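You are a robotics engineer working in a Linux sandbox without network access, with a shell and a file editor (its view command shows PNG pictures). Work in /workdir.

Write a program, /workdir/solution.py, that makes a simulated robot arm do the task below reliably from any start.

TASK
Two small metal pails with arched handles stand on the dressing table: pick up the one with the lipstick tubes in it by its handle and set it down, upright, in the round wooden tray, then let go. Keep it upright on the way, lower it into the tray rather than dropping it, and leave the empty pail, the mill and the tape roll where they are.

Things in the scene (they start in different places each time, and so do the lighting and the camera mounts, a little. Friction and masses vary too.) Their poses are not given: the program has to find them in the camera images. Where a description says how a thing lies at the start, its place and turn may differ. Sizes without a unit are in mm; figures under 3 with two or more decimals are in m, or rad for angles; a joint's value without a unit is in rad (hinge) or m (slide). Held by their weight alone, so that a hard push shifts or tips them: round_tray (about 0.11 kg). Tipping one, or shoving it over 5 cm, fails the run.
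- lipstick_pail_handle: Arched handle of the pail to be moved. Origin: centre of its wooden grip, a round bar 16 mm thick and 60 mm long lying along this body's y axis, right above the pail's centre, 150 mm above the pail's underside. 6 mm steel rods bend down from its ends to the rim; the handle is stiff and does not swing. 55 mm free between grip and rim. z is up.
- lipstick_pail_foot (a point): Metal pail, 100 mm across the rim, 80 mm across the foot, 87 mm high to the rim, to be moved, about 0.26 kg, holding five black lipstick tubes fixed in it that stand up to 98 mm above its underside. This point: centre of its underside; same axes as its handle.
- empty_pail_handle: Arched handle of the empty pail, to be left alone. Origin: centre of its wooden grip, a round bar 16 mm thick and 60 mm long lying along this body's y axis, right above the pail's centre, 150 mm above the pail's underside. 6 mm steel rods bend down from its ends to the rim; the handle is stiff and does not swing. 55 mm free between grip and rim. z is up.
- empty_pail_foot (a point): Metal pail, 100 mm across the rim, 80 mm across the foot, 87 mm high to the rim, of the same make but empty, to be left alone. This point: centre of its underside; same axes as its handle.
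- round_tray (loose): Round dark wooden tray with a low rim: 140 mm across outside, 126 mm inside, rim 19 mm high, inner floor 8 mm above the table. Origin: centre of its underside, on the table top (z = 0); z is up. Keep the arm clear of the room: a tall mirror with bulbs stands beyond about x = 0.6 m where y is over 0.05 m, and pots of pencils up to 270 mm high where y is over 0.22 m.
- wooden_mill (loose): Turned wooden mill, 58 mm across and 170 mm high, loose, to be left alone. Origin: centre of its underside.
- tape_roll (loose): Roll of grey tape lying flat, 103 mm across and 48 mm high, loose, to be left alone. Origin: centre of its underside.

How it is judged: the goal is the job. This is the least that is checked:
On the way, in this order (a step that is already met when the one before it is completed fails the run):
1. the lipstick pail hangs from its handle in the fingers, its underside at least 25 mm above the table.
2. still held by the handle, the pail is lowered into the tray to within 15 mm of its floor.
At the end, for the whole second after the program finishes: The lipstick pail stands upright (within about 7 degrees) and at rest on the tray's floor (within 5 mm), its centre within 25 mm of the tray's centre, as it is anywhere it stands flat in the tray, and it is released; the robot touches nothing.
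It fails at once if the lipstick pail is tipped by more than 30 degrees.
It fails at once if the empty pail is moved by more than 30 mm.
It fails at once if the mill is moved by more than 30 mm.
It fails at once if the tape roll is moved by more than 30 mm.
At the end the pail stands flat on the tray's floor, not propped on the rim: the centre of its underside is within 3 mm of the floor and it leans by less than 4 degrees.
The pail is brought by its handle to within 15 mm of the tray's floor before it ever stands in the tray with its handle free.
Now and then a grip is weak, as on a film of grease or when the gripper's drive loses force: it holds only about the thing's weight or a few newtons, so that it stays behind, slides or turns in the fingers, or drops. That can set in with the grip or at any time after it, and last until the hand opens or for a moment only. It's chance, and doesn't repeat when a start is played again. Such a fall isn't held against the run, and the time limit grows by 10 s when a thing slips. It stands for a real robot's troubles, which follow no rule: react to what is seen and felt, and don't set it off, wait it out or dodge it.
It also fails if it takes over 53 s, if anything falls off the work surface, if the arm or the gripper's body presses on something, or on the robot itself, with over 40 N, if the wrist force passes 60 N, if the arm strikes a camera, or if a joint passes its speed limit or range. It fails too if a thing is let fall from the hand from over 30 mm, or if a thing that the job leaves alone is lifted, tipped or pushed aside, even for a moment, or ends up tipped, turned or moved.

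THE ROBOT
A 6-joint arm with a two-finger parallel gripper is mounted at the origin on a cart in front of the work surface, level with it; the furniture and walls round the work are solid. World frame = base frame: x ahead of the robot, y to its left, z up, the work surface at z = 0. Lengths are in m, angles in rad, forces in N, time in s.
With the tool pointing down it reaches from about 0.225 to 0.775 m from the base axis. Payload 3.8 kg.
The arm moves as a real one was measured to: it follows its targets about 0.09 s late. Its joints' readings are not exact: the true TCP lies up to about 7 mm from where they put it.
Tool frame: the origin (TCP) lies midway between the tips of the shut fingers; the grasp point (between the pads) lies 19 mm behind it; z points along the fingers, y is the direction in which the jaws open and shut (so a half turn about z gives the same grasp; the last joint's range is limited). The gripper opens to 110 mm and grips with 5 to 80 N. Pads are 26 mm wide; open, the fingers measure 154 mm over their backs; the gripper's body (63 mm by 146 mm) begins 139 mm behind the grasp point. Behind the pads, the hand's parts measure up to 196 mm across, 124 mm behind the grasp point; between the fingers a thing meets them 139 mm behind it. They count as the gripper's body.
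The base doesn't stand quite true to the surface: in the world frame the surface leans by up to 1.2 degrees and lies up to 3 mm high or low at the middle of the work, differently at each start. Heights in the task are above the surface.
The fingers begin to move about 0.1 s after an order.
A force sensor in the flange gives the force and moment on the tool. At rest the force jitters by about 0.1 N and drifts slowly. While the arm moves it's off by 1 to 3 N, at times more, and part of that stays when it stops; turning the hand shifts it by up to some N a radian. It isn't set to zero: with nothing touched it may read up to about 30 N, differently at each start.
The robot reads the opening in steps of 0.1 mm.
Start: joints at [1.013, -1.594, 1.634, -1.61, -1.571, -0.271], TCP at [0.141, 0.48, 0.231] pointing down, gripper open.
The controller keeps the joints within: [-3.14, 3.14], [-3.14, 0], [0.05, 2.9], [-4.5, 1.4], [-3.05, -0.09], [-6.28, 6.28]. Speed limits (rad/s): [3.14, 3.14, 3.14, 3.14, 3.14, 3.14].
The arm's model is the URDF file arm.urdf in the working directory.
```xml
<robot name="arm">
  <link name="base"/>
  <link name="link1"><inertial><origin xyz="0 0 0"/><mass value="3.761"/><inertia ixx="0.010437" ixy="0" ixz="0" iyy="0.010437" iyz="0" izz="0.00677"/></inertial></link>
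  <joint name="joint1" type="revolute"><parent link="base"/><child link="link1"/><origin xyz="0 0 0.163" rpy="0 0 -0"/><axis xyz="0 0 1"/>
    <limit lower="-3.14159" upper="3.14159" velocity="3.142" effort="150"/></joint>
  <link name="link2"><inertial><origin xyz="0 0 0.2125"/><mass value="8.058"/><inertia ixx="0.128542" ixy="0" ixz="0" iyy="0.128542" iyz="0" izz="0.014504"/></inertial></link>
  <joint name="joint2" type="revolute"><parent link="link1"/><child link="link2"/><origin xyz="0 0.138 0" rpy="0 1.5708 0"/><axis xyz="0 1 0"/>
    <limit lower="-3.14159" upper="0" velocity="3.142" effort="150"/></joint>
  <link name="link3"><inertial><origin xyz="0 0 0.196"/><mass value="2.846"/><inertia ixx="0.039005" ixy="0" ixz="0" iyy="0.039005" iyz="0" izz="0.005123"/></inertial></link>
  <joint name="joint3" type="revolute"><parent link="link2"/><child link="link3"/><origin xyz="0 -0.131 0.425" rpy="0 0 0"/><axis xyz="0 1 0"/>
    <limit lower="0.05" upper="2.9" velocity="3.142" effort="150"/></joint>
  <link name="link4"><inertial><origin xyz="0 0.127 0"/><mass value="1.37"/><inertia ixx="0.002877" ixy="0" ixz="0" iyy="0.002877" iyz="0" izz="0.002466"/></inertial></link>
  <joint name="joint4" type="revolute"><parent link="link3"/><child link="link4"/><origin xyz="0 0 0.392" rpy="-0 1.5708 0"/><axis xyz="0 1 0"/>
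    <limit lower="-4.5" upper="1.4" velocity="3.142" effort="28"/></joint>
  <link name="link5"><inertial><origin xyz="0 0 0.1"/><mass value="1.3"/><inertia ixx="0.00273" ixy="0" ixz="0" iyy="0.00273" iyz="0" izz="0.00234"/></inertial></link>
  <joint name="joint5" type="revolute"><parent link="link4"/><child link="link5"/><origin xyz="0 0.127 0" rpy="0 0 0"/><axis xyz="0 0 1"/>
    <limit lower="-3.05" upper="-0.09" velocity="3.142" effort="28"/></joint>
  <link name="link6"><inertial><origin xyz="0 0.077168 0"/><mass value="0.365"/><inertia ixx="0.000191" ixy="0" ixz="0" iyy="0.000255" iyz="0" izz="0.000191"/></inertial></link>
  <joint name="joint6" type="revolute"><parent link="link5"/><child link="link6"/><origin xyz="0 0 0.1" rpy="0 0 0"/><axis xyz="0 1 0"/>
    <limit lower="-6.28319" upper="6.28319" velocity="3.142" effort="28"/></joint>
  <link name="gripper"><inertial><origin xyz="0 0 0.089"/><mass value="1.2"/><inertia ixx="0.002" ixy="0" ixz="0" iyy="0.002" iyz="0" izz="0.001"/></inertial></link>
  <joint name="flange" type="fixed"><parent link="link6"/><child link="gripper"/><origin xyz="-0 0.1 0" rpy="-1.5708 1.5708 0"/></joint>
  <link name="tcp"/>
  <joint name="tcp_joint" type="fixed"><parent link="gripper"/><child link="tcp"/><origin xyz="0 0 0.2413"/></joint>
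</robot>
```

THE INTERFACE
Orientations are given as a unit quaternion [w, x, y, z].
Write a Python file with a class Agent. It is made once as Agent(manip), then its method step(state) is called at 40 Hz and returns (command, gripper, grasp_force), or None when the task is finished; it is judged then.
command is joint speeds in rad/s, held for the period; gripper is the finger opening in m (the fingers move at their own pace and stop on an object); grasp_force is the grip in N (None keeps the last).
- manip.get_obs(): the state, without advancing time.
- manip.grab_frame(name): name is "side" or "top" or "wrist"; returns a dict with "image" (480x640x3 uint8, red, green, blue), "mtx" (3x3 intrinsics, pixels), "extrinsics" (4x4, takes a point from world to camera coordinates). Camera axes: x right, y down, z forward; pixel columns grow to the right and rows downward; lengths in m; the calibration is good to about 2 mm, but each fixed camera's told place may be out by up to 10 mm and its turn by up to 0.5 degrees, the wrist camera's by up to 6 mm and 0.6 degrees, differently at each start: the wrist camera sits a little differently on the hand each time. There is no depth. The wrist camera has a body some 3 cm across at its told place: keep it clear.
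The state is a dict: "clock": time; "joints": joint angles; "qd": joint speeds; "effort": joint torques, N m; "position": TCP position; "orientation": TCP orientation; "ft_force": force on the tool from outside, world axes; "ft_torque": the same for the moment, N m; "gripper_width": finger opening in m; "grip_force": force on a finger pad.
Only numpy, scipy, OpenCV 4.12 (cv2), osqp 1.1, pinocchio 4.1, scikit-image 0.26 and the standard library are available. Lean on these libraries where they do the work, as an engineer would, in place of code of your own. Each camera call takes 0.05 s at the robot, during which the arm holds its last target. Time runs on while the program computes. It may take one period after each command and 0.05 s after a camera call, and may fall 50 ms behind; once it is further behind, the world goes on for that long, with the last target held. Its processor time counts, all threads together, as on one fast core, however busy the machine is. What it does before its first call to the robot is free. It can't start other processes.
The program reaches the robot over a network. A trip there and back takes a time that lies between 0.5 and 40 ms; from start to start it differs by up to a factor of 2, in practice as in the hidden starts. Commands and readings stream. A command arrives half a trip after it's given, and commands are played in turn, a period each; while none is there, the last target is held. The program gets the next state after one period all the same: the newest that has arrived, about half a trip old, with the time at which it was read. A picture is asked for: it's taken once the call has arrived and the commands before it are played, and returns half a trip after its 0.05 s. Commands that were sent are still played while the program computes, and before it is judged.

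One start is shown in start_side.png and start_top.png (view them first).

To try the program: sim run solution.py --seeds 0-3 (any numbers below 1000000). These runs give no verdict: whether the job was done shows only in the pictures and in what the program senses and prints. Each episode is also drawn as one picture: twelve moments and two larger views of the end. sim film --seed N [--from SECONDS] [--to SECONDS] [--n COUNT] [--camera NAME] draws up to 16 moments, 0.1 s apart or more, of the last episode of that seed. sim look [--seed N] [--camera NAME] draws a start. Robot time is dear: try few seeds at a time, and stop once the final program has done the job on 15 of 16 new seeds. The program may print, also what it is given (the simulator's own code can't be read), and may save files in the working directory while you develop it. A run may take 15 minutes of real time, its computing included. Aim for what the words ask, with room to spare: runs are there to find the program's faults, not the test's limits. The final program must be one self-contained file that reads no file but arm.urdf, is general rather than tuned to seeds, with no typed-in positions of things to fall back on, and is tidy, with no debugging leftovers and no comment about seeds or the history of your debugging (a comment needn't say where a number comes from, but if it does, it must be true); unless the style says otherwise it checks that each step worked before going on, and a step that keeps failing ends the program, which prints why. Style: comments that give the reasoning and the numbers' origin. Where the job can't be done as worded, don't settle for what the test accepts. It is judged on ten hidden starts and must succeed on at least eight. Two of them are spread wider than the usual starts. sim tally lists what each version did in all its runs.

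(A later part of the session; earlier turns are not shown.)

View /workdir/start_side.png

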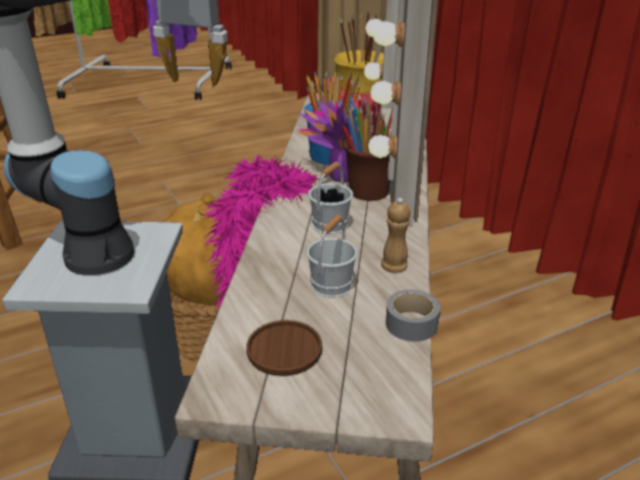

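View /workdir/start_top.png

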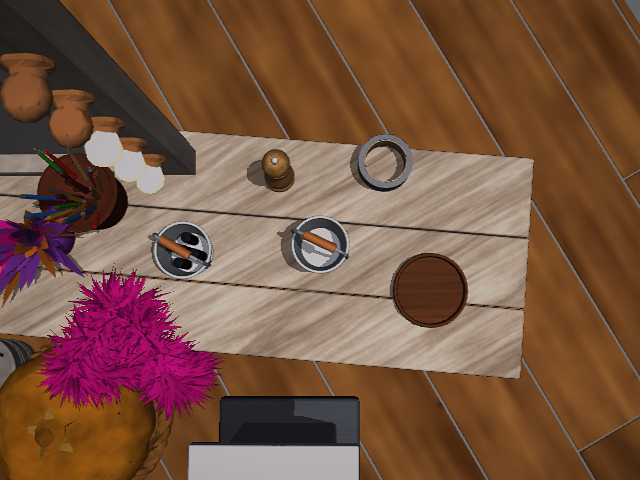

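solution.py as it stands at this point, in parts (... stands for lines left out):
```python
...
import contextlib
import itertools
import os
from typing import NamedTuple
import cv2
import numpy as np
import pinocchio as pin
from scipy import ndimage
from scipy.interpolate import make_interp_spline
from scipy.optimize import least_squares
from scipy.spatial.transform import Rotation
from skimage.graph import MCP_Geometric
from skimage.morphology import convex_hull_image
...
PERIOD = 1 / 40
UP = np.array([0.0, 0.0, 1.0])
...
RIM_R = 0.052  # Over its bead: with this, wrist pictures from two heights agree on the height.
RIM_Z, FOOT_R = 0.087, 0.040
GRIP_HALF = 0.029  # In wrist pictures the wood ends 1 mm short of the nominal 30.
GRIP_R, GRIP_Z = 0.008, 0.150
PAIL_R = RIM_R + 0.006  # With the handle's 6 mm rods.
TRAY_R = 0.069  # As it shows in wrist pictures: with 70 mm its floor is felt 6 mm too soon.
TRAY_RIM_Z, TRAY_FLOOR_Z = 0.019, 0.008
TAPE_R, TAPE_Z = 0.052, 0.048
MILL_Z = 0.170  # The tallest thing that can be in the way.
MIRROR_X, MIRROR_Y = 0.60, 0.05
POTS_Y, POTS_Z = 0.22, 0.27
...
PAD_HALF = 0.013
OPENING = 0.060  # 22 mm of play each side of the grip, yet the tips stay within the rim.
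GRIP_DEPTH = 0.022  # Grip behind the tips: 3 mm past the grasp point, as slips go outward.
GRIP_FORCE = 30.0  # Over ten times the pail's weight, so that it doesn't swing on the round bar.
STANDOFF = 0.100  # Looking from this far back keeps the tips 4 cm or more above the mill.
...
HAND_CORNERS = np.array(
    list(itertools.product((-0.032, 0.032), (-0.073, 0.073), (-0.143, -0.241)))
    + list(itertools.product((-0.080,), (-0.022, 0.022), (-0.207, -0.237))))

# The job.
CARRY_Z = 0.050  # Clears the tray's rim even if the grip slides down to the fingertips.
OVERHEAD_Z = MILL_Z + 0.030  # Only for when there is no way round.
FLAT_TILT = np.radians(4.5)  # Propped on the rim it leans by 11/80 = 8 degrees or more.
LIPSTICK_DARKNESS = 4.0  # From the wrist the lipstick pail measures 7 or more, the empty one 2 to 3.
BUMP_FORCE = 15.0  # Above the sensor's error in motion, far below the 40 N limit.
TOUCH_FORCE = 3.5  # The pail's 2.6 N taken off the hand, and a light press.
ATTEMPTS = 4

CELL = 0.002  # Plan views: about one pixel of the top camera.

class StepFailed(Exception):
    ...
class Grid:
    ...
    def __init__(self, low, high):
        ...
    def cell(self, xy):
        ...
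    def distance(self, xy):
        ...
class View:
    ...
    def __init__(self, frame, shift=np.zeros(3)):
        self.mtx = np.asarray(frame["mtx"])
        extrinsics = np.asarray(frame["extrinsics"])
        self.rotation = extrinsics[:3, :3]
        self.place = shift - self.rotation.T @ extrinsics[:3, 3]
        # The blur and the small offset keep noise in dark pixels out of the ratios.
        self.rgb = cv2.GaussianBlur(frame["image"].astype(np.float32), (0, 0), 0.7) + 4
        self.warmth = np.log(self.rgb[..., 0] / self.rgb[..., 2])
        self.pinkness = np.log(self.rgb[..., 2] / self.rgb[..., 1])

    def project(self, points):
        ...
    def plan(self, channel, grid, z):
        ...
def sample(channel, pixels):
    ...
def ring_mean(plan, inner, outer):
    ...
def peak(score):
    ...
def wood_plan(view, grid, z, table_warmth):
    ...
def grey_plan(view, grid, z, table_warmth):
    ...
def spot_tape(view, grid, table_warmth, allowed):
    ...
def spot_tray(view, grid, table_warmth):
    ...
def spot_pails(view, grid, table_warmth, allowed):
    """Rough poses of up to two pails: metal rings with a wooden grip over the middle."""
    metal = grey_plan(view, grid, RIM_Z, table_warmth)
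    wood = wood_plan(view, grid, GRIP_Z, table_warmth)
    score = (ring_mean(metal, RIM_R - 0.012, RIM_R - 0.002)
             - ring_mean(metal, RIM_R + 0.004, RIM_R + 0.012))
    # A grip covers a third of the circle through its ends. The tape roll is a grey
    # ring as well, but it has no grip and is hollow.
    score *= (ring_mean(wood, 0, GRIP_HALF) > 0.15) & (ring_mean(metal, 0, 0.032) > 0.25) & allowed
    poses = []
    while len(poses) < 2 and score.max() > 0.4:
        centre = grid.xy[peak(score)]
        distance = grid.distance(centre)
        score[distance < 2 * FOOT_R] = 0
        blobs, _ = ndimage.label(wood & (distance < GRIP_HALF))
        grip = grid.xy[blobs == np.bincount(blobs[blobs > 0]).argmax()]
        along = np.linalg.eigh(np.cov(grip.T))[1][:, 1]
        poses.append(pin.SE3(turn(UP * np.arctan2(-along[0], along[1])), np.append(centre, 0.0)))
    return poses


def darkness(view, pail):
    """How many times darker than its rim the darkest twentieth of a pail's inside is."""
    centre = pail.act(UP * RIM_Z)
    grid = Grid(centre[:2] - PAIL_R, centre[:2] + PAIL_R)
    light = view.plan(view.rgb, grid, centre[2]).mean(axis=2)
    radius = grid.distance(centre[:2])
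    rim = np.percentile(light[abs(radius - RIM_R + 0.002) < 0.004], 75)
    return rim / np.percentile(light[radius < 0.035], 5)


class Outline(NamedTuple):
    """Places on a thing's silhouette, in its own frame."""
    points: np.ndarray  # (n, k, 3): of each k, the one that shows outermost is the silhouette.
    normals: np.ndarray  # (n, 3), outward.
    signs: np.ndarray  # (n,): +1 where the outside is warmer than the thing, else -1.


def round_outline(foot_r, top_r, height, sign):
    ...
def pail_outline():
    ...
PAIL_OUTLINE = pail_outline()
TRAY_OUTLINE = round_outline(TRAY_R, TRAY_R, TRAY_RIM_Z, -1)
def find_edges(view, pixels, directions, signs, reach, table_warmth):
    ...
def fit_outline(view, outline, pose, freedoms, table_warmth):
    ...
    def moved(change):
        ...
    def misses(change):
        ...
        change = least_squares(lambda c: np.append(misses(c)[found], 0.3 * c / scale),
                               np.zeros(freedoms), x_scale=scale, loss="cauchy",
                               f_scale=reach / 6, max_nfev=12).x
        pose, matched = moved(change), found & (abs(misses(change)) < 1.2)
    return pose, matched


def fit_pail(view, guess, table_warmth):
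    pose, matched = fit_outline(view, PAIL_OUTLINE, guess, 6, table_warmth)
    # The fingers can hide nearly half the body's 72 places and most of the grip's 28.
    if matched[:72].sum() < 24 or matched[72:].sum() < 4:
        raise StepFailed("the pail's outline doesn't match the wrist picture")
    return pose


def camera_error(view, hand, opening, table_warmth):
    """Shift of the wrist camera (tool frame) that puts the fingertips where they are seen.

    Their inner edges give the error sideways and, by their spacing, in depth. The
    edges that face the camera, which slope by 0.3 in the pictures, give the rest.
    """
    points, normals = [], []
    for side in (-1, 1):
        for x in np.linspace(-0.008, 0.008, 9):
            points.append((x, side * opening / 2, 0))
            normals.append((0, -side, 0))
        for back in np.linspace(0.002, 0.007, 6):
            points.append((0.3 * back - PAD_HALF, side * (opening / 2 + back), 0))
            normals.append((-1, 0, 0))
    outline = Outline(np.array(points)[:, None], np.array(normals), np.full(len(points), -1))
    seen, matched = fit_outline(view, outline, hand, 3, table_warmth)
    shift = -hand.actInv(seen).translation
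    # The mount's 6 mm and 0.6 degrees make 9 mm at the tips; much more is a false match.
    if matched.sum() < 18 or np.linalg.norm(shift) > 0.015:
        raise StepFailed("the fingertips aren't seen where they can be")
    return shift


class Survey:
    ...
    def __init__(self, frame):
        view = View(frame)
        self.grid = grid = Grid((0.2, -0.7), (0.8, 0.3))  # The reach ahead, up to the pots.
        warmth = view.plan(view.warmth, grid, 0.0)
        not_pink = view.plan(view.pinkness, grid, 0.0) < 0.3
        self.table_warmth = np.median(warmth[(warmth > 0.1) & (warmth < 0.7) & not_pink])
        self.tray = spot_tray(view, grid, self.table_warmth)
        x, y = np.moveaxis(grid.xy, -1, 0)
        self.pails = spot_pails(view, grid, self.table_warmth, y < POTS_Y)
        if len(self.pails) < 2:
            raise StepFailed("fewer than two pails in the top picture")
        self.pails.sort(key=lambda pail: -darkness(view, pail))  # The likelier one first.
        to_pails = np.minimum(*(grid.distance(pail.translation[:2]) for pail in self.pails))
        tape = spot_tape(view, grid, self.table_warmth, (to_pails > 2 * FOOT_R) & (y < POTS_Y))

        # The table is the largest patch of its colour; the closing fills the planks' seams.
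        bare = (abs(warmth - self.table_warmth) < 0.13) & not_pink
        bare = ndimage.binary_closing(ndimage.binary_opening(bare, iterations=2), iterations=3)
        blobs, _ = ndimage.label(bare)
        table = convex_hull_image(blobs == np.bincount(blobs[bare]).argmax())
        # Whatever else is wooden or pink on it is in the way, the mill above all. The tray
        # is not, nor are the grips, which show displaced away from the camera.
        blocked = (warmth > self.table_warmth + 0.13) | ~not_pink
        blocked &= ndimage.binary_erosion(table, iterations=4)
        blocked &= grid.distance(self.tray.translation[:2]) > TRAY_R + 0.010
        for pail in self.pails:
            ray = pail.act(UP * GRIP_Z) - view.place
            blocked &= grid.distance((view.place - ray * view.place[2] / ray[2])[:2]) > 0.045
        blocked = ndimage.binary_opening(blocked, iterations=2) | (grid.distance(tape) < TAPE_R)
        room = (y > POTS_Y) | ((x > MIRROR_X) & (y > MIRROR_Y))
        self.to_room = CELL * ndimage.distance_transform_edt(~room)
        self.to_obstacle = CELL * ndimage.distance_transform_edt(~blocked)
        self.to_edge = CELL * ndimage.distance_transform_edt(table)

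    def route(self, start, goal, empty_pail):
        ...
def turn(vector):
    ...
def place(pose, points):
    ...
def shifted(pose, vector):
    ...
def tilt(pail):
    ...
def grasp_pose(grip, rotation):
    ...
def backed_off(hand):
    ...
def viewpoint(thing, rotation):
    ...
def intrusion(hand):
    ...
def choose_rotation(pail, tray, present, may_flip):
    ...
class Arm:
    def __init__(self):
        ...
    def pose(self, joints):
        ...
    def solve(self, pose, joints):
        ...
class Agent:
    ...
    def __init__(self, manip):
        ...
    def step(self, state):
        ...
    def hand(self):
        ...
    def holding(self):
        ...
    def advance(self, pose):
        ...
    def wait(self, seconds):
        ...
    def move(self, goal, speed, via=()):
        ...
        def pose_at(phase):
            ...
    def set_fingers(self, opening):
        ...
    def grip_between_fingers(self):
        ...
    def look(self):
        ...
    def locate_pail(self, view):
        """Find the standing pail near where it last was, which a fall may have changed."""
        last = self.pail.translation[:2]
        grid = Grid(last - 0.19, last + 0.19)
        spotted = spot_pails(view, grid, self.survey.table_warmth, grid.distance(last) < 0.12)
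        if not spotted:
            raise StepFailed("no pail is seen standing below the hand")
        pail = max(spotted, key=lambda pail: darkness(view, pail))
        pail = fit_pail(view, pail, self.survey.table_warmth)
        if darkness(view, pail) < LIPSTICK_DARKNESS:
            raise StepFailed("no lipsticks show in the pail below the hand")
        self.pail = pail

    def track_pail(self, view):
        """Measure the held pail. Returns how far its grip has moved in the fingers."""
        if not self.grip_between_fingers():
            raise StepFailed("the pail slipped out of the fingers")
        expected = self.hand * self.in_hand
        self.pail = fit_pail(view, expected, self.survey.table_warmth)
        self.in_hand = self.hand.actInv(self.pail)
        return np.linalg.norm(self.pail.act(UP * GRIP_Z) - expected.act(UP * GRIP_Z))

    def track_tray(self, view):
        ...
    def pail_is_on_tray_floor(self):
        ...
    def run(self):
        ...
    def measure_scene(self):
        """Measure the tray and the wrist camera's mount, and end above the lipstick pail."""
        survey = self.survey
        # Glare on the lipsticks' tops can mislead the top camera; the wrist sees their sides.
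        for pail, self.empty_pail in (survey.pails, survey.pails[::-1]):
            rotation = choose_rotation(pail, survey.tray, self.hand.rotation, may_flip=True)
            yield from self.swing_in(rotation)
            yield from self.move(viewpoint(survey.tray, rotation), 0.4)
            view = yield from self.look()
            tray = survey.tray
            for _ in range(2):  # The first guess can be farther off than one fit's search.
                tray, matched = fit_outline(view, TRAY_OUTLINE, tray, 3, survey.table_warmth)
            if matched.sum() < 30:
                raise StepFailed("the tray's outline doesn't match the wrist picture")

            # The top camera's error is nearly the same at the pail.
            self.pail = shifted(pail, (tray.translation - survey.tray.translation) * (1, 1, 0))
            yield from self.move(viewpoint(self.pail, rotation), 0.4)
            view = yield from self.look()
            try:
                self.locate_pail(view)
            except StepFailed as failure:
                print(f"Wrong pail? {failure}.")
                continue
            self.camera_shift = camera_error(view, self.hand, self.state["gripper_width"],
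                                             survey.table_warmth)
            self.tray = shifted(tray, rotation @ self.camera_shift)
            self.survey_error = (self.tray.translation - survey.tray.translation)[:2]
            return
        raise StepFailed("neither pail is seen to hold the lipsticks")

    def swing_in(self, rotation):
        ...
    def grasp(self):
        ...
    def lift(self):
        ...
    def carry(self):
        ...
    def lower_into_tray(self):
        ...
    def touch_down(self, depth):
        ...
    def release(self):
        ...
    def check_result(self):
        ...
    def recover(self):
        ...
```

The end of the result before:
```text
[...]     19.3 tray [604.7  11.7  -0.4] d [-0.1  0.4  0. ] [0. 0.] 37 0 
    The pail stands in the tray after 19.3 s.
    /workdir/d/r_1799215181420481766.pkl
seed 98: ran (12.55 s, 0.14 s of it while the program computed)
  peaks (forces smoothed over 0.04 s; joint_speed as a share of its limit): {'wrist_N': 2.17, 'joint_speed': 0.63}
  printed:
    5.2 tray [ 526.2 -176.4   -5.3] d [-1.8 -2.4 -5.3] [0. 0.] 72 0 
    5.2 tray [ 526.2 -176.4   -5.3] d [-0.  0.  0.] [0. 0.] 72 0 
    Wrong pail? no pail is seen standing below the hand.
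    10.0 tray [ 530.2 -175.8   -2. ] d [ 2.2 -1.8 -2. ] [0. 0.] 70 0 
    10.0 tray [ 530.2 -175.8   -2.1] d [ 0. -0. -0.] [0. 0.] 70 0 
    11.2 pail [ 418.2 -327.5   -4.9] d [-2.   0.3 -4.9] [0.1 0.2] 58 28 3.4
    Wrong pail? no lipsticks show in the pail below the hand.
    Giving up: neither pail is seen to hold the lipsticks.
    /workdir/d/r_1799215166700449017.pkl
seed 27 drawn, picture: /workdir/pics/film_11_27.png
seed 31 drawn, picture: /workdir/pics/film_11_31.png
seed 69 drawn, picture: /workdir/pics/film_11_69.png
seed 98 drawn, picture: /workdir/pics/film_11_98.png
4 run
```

```bash
cd /workdir; cat > t6.py <<'E'
from solution import *
import pickle
c=lambda a,lo,hi:cv2.applyColorMap(np.clip((a-lo)/(hi-lo)*255,0,255).astype('u1'),cv2.COLORMAP_TURBO)
fr,log=pickle.load(open('d/r_1799215166700449017.pkl','rb'));S=Survey(fr[0][1]);print(S.table_warmth,[p.translation for p in S.pails])
f2,_=pickle.load(open('d/r_1799215175504345984.pkl','rb'))
L=[fr[2][1],fr[4][1],f2[2][1],f2[4][1]]
cr=lambda i:cv2.resize(i[110:350,160:480],None,fx=1.5,fy=1.5)
cv2.imwrite('m.png',np.vstack([np.hstack([cr(f['image'][...,::-1]) for f in L]),np.hstack([cr(c(View(f).warmth,-.2,1.4)) for f in L])]))
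E
python t6.py
```

View /workdir/m.png

View /workdir/pics/film_11_31.png

```text
0.30740753 [array([0.604, 0.084, 0.   ]), array([ 0.418, -0.328,  0.   ])]
```

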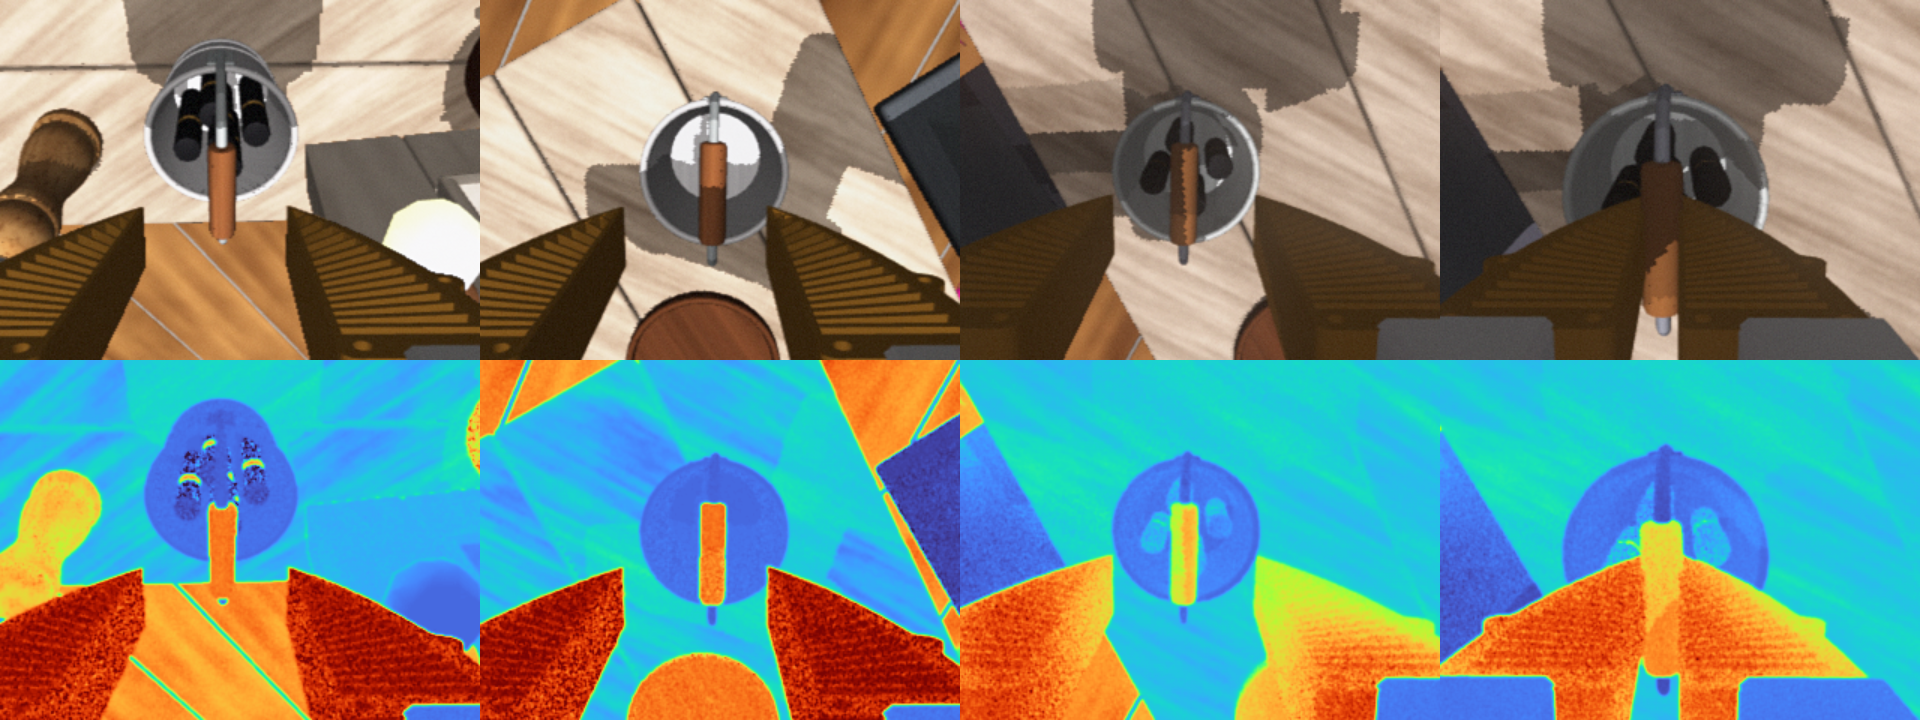

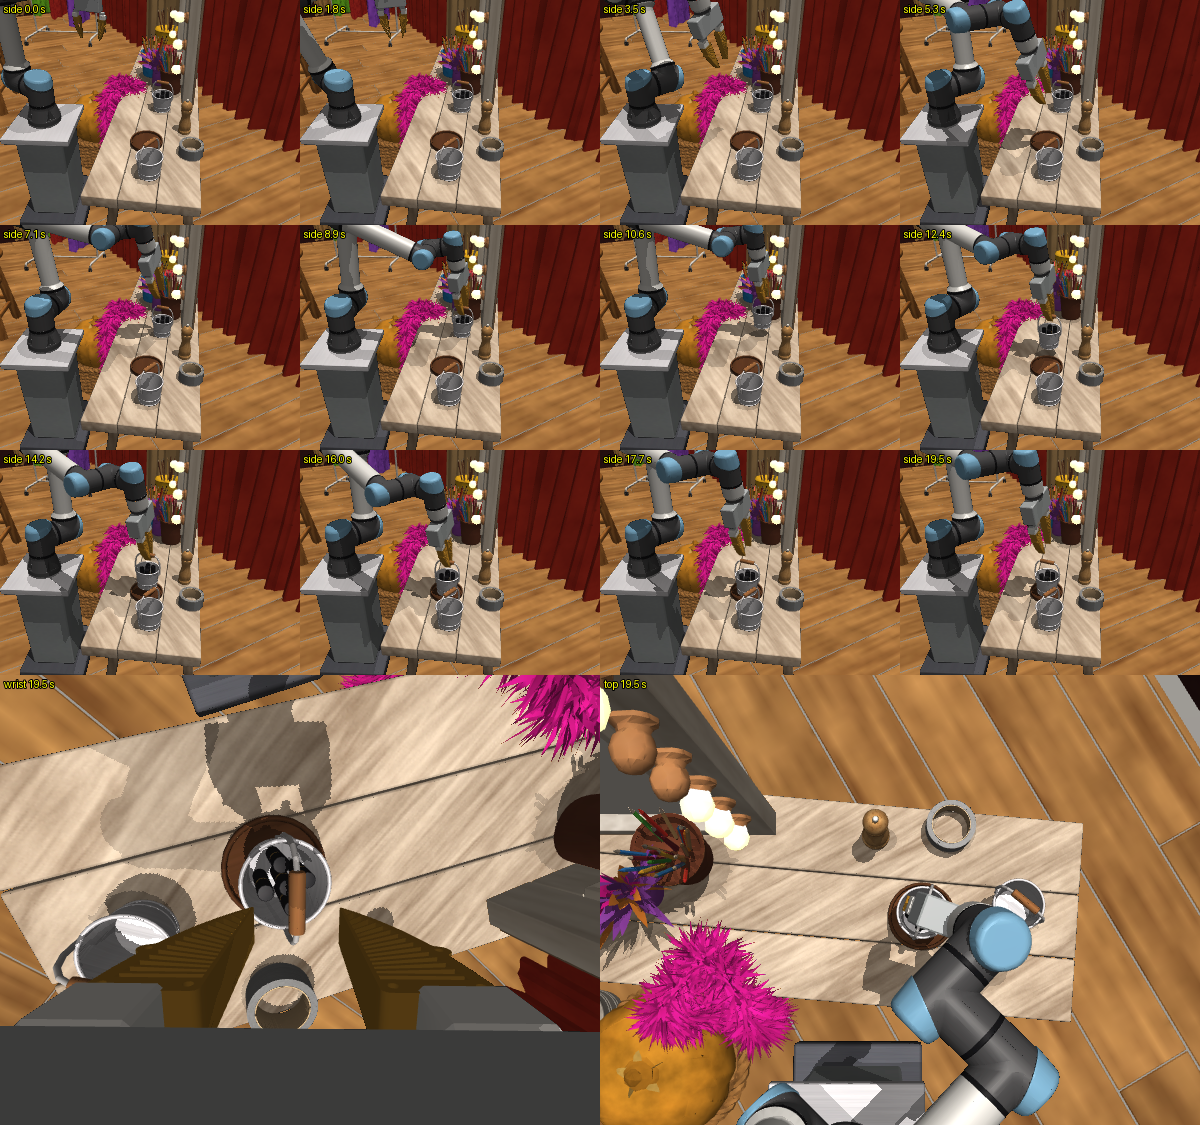

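```bash
cd /workdir; python - <<'E'
s=open('solution.py').read()
def rep(a,b):
    global s
    assert s.count(a)==1,a
    s=s.replace(a,b)
rep('''        self.warmth = np.log(self.rgb[..., 0] / self.rgb[..., 2])
        self.pinkness = np.log(self.rgb[..., 2] / self.rgb[..., 1])
''','''        red, green, blue = np.moveaxis(self.rgb, -1, 0)
        # In strong light the table's red clips first, which would make it look like metal.
        # Its red is to its green about as green is to blue, so it can be restored from them.
        np.maximum(red, green * np.minimum(green / blue, 1.25) ** 0.8, out=red)
        self.warmth = np.log(red / blue)
        self.pinkness = np.log(blue / green)
''')
a=s.index("def darkness");b=s.index("class Outline")
s=s[:a]+'''def darkness(view, pail):
    """How many times darker than its inner wall the darkest things in a pail are.
    Judged in red, where even a shaded grip is no darker than the wall."""
    centre = pail.act(UP * RIM_Z)
    grid = Grid(centre[:2] - RIM_R, centre[:2] + RIM_R)
    red = view.plan(view.rgb, grid, centre[2])[..., 0]
    radius = grid.distance(centre[:2])
    wall = np.percentile(red[(radius > 0.040) & (radius < 0.047)], 35)
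    return wall / np.percentile(red[radius < 0.036], 3)


'''+s[b:]
open('solution.py','w').write(s)
E
cat > t7.py <<'E'
from solution import *
import pickle,glob
np.set_printoptions(precision=2,suppress=True,linewidth=170)
A=Arm()
for p in sorted(glob.glob('d/[rw]_*')):
    fr,log=pickle.load(open(p,'rb'));S=Survey(fr[0][1]);out=[]
    for x in fr[1:]:
        st,f=x[:2]
        if st['gripper_width']<.04: continue
        v=View(f);c=st['position'][:2];g=Grid(c-.22,c+.22)
        for P in spot_pails(v,g,S.table_warmth,g.distance(c)<.16):
            me=grey_plan(v,g,RIM_Z,S.table_warmth);sc=(ring_mean(me,.04,.05)-ring_mean(me,.056,.064))[g.cell(P.translation[:2])]
            Q,m=fit_outline(v,PAIL_OUTLINE,P,6,S.table_warmth)
            out.append('%s s%.2f m%d/%d d%.1f'%('E' if np.linalg.norm(Q.translation-S.pails[1].translation)<.04 else 'L',sc,m[:72].sum(),m[72:].sum(),darkness(v,Q)))
    print(p[-12:],' | '.join(out))
E
python t7.py; python t5.py
```

```text
65414326.pkl 
27025691.pkl L s0.48 m60/28 d8.8 | L s0.56 m67/28 d6.5 | L s0.50 m56/2 d1.6 | L s0.56 m66/28 d6.5 | L s0.52 m56/2 d1.7 | L s0.72 m62/28 d6.7
59415529.pkl E s0.72 m67/28 d1.2 | L s0.83 m66/27 d5.5 | E s0.44 m40/20 d1.2 | L s0.83 m66/26 d5.4 | E s0.44 m40/21 d1.2 | L s0.79 m63/28 d5.6 | E s0.72 m67/27 d1.2
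00449017.pkl L s0.48 m36/5 d2.5 | L s0.41 m67/22 d7.4 | E s0.60 m61/28 d1.1
04345984.pkl L s0.67 m63/28 d2.4 | L s0.66 m63/28 d2.4 | L s0.73 m64/28 d2.2
34601337.pkl L s0.57 m61/28 d6.9 | L s0.57 m61/28 d6.9 | L s0.80 m61/27 d6.8
20481766.pkl L s0.50 m58/28 d5.3 | L s0.50 m58/28 d5.4 | L s0.65 m60/27 d5.5
67976215.pkl L s0.81 m67/28 d5.7 | L s0.82 m62/28 d5.9
17425204.pkl L s0.76 m65/28 d6.7 | L s0.73 m59/28 d6.9
27 high
35 high
49 high
67 high
95 high
97 high
108 high
127 high
140 high
[[  1.03999996  69.           1.29999995   1.29999995]
 [  1.21000004  54.           1.10000002   1.29999995]
 [  1.25       144.           1.20000005   1.60000002]
 [  1.26999998 133.           1.39999998   1.70000005]
 [  1.30999994  38.           1.10000002   1.5       ]
 [  1.33000004 146.           1.39999998   1.89999998]
 [  1.38        63.           1.29999995   1.70000005]
 [  1.38999999 122.           1.10000002   1.60000002]
 [  1.38999999 125.           1.20000005   1.60000002]
 [  1.40999997  25.           1.29999995   1.79999995]] 1.6
[ 0.88  0.1   0.66 -0.23  0.97  0.74  0.47] [ 0.97  0.23  0.71 -0.14  1.    0.96  0.7 ]
```

```bash
cd /workdir; python - <<'E'
s=open('solution.py').read()
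def rep(a,b):
    global s
    assert s.count(a)==1,a
    s=s.replace(a,b)
rep("LIPSTICK_DARKNESS = 4.0  # From the wrist the lipstick pail measures 7 or more, the empty one 2 to 3.",
"LIPSTICK_DARKNESS = 1.6  # From the wrist the empty pail measures 1.2, the other over 2.")
rep('"""Rough poses of up to two pails: metal','"""Rough poses of pails, the clearest first: metal')
rep("while len(poses) < 2 and score.max() > 0.4:","while len(poses) < 4 and score.max() > 0.25:")
rep("self.table_warmth, y < POTS_Y)\n","self.table_warmth, y < POTS_Y)[:2]\n")
a=s.index("def fit_pail");b=s.index("def camera_error")
s=s[:a]+'''def fit_pail(view, guess, table_warmth, held):
    """The pail's pose, or None if the picture doesn't bear it out."""
    pose, matched = fit_outline(view, PAIL_OUTLINE, guess, 6, table_warmth)
    # Shut fingers hide about half the body's 72 places and most of the grip's 28.
    body, grip = (22, 4) if held else (36, 14)
    return pose if matched[:72].sum() >= body and matched[72:].sum() >= grip else None


'''+s[b:]
a=s.index("        spotted = spot_pails(view, grid, self.survey");b=s.index("    def track_pail")
s=s[:a]+'''        table_warmth = self.survey.table_warmth
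        for guess in spot_pails(view, grid, table_warmth, grid.distance(last) < 0.10):
            pail = fit_pail(view, guess, table_warmth, held=False)
            if pail is not None and darkness(view, pail) > LIPSTICK_DARKNESS:
                self.pail = pail
                return
        raise StepFailed("no pail with lipsticks is seen standing below the hand")

'''+s[b:]
rep('''        self.pail = fit_pail(view, expected, self.survey.table_warmth)
        self.in_hand = self.hand.actInv(self.pail)
''','''        pail = fit_pail(view, expected, self.survey.table_warmth, held=True)
        if pail is None:
            raise StepFailed("the pail isn't seen hanging in the fingers")
        self.pail, self.in_hand = pail, self.hand.actInv(pail)
''')
rep('print(f"Wrong pail? {failure}.")','print(f"Passing over this pail: {failure}.")')
open('solution.py','w').write(s)
E
python t6.py; python t5.py | grep -v '^ \[' | tr '\n' ' '
cat solution.py dbg_tail.py > dbg.py; sim run dbg.py --seeds 98,24,101,117
```

View /workdir/m.png

```text
0.30752027 [array([0.604, 0.084, 0.   ]), array([ 0.418, -0.328,  0.   ])]
27 high 35 high 49 high 67 high 95 high 97 high 108 high 127 high 140 high seed 98: ran (18.87 s, 0.12 s of it while the program computed)
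  peaks (forces smoothed over 0.04 s; joint_speed as a share of its limit): {'wrist_N': 5.68, 'joint_speed': 0.63}
  printed:
    5.2 tray [ 526.2 -176.4   -5.4] d [-1.8 -2.4 -5.4] [0. 0.] 72 0 
    5.2 tray [ 526.2 -176.4   -5.4] d [ 0. -0. -0.] [0. 0.] 72 0 
    6.8 pail [597.7  78.4  -1.1] d [ 3.5 -1.2 -1.1] [0.1 1.8] 67 22 7.8
    6.8 tips [-0.4 -3.7  4.4] 30
    7.1 pail [599.2  82.2  -5.3] d [ 5.5 -0.2 -5.3] [0.1 1.8] 67 22 7.2
    10.0 pail [599.6  83.1  44.6] d [ 0.4  0.9 -0.1] [0.8 1.8] 53 8 6.8
    13.5 pail [ 530.6 -173.1   38.1] d [ 2.9 -0.4 -2.4] [0.3 0.6] 55 12 7.0
    13.5 tray [ 527.3 -172.8   -9.5] d [-0.4 -0.1  0. ] [0. 0.] 44 0 
    touch after 10.8 mm lean 21
    15.8 pail [ 526.1 -172.7    1.6] d [-1.2  0.1  1.9] [0.4 1.2] 55 13 6.8
    17.5 pail [ 525.8 -173.1    0.9] d [ 3.7 -0.4  0.9] [0.4 1.7] 62 28 7.9
    17.5 tray [ 527.8 -172.9   -9.5] d [ 0.5 -0.1  0. ] [0. 0.] 44 0 
    The pail stands in the tray after 17.5 s.
    /workdir/d/r_1799215393399487915.pkl
seed 24: ran (16.93 s, 0.13 s of it while the program computed)
  peaks (forces smoothed over 0.04 s; joint_speed as a share of its limit): {'wrist_N': 7.44, 'joint_speed': 0.49}
  printed:
    3.0 tray [542.4 163.4  -0.7] d [10.4 -6.6 -0.7] [0. 0.] 62 0 
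    3.0 tray [542.4 163.4  -0.7] d [0. 0. 0.] [0. 0.] 62 0 
    4.6 pail [577.7 -85.   -3.6] d [ 1.3  1.5 -3.6] [ 1.3 -0. ] 58 28 2.7
    4.6 tips [ 4.3 -6.   0.4] 30
    4.9 pail [576.6 -92.   -5.3] d [ 0.9  3.  -5.3] [ 1.4 -0.1] 58 28 2.5
    5.5 pail [577.2 -91.8  -5. ] d [-1.4  0.2 -5. ] [ 1.4 -0.5] 59 28 7.0
    8.5 pail [577.3 -93.3  44.5] d [ 0.1 -1.5 -0.6] [ 0.3 -0.5] 35 10 1.8
    11.3 pail [541.2 156.4  47.3] d [-0.1  0.1 -0.2] [ 0.5 -0.4] 33 9 1.8
    11.3 tray [541.9 156.8  -2.5] d [0.5 0.5 0. ] [0. 0.] 17 0 
    touch after 12.5 mm lean 21
    13.8 pail [541.7 155.7   6.8] d [ 0.4 -0.6  1.8] [ 0.2 -0.5] 35 13 1.9
    15.6 pail [541.5 157.2   7.6] d [-0.2 -4.5  7.6] [ 1.1 -0.4] 58 28 7.8
    15.6 tray [541.2 156.4  -2.5] d [-0.2  0.1  0. ] [0. 0.] 34 0 
    The pail stands in the tray after 15.6 s.
    /workdir/d/r_1799215397850566488.pkl
seed 101: ran (17.5 s, 0.14 s of it while the program computed)
  peaks (forces smoothed over 0.04 s; joint_speed as a share of its limit): {'wrist_N': 14.62, 'joint_speed': 0.59}
  printed:
    3.7 tray [ 518.6 -126.9   -5.7] d [-3.4 -2.9 -5.7] [0. 0.] 66 0 
    3.7 tray [ 518.6 -126.9   -5.7] d [-0. -0. -0.] [0. 0.] 66 0 
    5.4 pail [502.6 176.3  -9. ] d [ 2.  -0.8 -9. ] [-0.8 -0.7] 62 28 5.7
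    5.4 tips [-3.9 -0.6  3.3] 30
    5.8 pail [505.6 179.7 -11.5] d [  1.   -0.6 -11.5] [-0.8 -0.8] 62 28 5.9
    8.8 pail [507.8 178.4  40.3] d [ 2.2 -1.3  1.9] [-1.6 -1.9] 33 10 6.1
    12.0 pail [ 522.6 -124.2   42.7] d [ 1.1 -0.7  0.9] [-2.1 -2.5] 33 11 5.5
    12.0 tray [ 521.7 -123.2   -8.2] d [0.2 0.3 0. ] [0. 0.] 28 0 
    touch after 10.7 mm lean 21
    14.3 pail [ 521.4 -122.5    1.9] d [-0.3  0.7  0.9] [-1.7 -2.2] 33 9 5.5
    16.1 pail [ 519.4 -121.1    0.4] d [ 2.  -4.6  0.4] [-0.6 -1. ] 55 28 6.8
    16.1 tray [ 521.6 -123.5   -8.2] d [-0.1 -0.3  0. ] [0. 0.] 32 0 
    The pail stands in the tray after 16.1 s.
    /workdir/d/r_1799215392504837565.pkl
seed 117: ran (20.53 s, 0.17 s of it while the program computed)
  peaks (forces smoothed over 0.04 s; joint_speed as a share of its limit): {'wrist_N': 11.47, 'joint_speed': 0.5}
  printed:
    3.7 tray [ 452.4 -249.2  -11. ] d [  6.4  -9.2 -11. ] [0. 0.] 70 0 
    3.7 tray [ 452.4 -249.2  -11. ] d [0.  0.  0.1] [0. 0.] 70 0 
    5.1 pail [560.8 -51.7  -9.6] d [-1.6 -0.4 -9.6] [0.7 0.5] 66 28 5.6
    5.1 tips [ 2.  -0.7 -3.7] 30
    5.4 pail [558.7 -51.8  -5.9] d [-0.1 -0.1 -5.9] [0.8 0.5] 66 28 5.8
    Attempt 1 failed at 7.9 s: the pail slipped out of the fingers.
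    9.2 pail [558.4 -52.5  -6. ] d [-0.4 -0.8 -6. ] [0.7 0.5] 66 28 5.2
    12.2 pail [558.1 -52.7  44. ] d [-0.3 -0.2 -0. ] [0.5 0.5] 40 13 5.9
    14.7 pail [ 450.  -252.3   43.7] d [-0.2 -2.9  0.9] [-1.5  0.8] 40 12 5.8
    14.7 tray [ 450.6 -249.2   -7.3] d [0.4 0.3 0. ] [0. 0.] 34 0 
    touch after 13.5 mm lean 0
    17.4 pail [ 451.  -248.5    1. ] d [0.4 0.7 1.7] [-0.9  0.8] 39 11 5.7
    19.1 pail [ 451.8 -246.6    0.7] d [-1.2 -0.1  0.7] [0.8 0.3] 64 28 5.5
    19.1 tray [ 450.5 -249.3   -7.3] d [-0.1 -0.1  0. ] [0. 0.] 44 0 
    The pail stands in the tray after 19.1 s.
    /workdir/d/r_1799215404198071869.pkl
seed 24 drawn, picture: /workdir/pics/film_15_24.png
seed 98 drawn, picture: /workdir/pics/film_15_98.png
seed 101 drawn, picture: /workdir/pics/film_15_101.png
seed 117 drawn, picture: /workdir/pics/film_15_117.png
4 run
Traceback (most recent call last):
  File "/workdir/t5.py", line 19, in <module>
    print(np.array(sorted(R)[:10]),max(r[2] for r in R))
          ~~~~~~~~^^^^^^^^^^^^^^^^
ValueError: setting an array element with a sequence. The requested array has an inhomogeneous shape after 1 dimensions. The detected shape was (10,) + inhomogeneous part.
```

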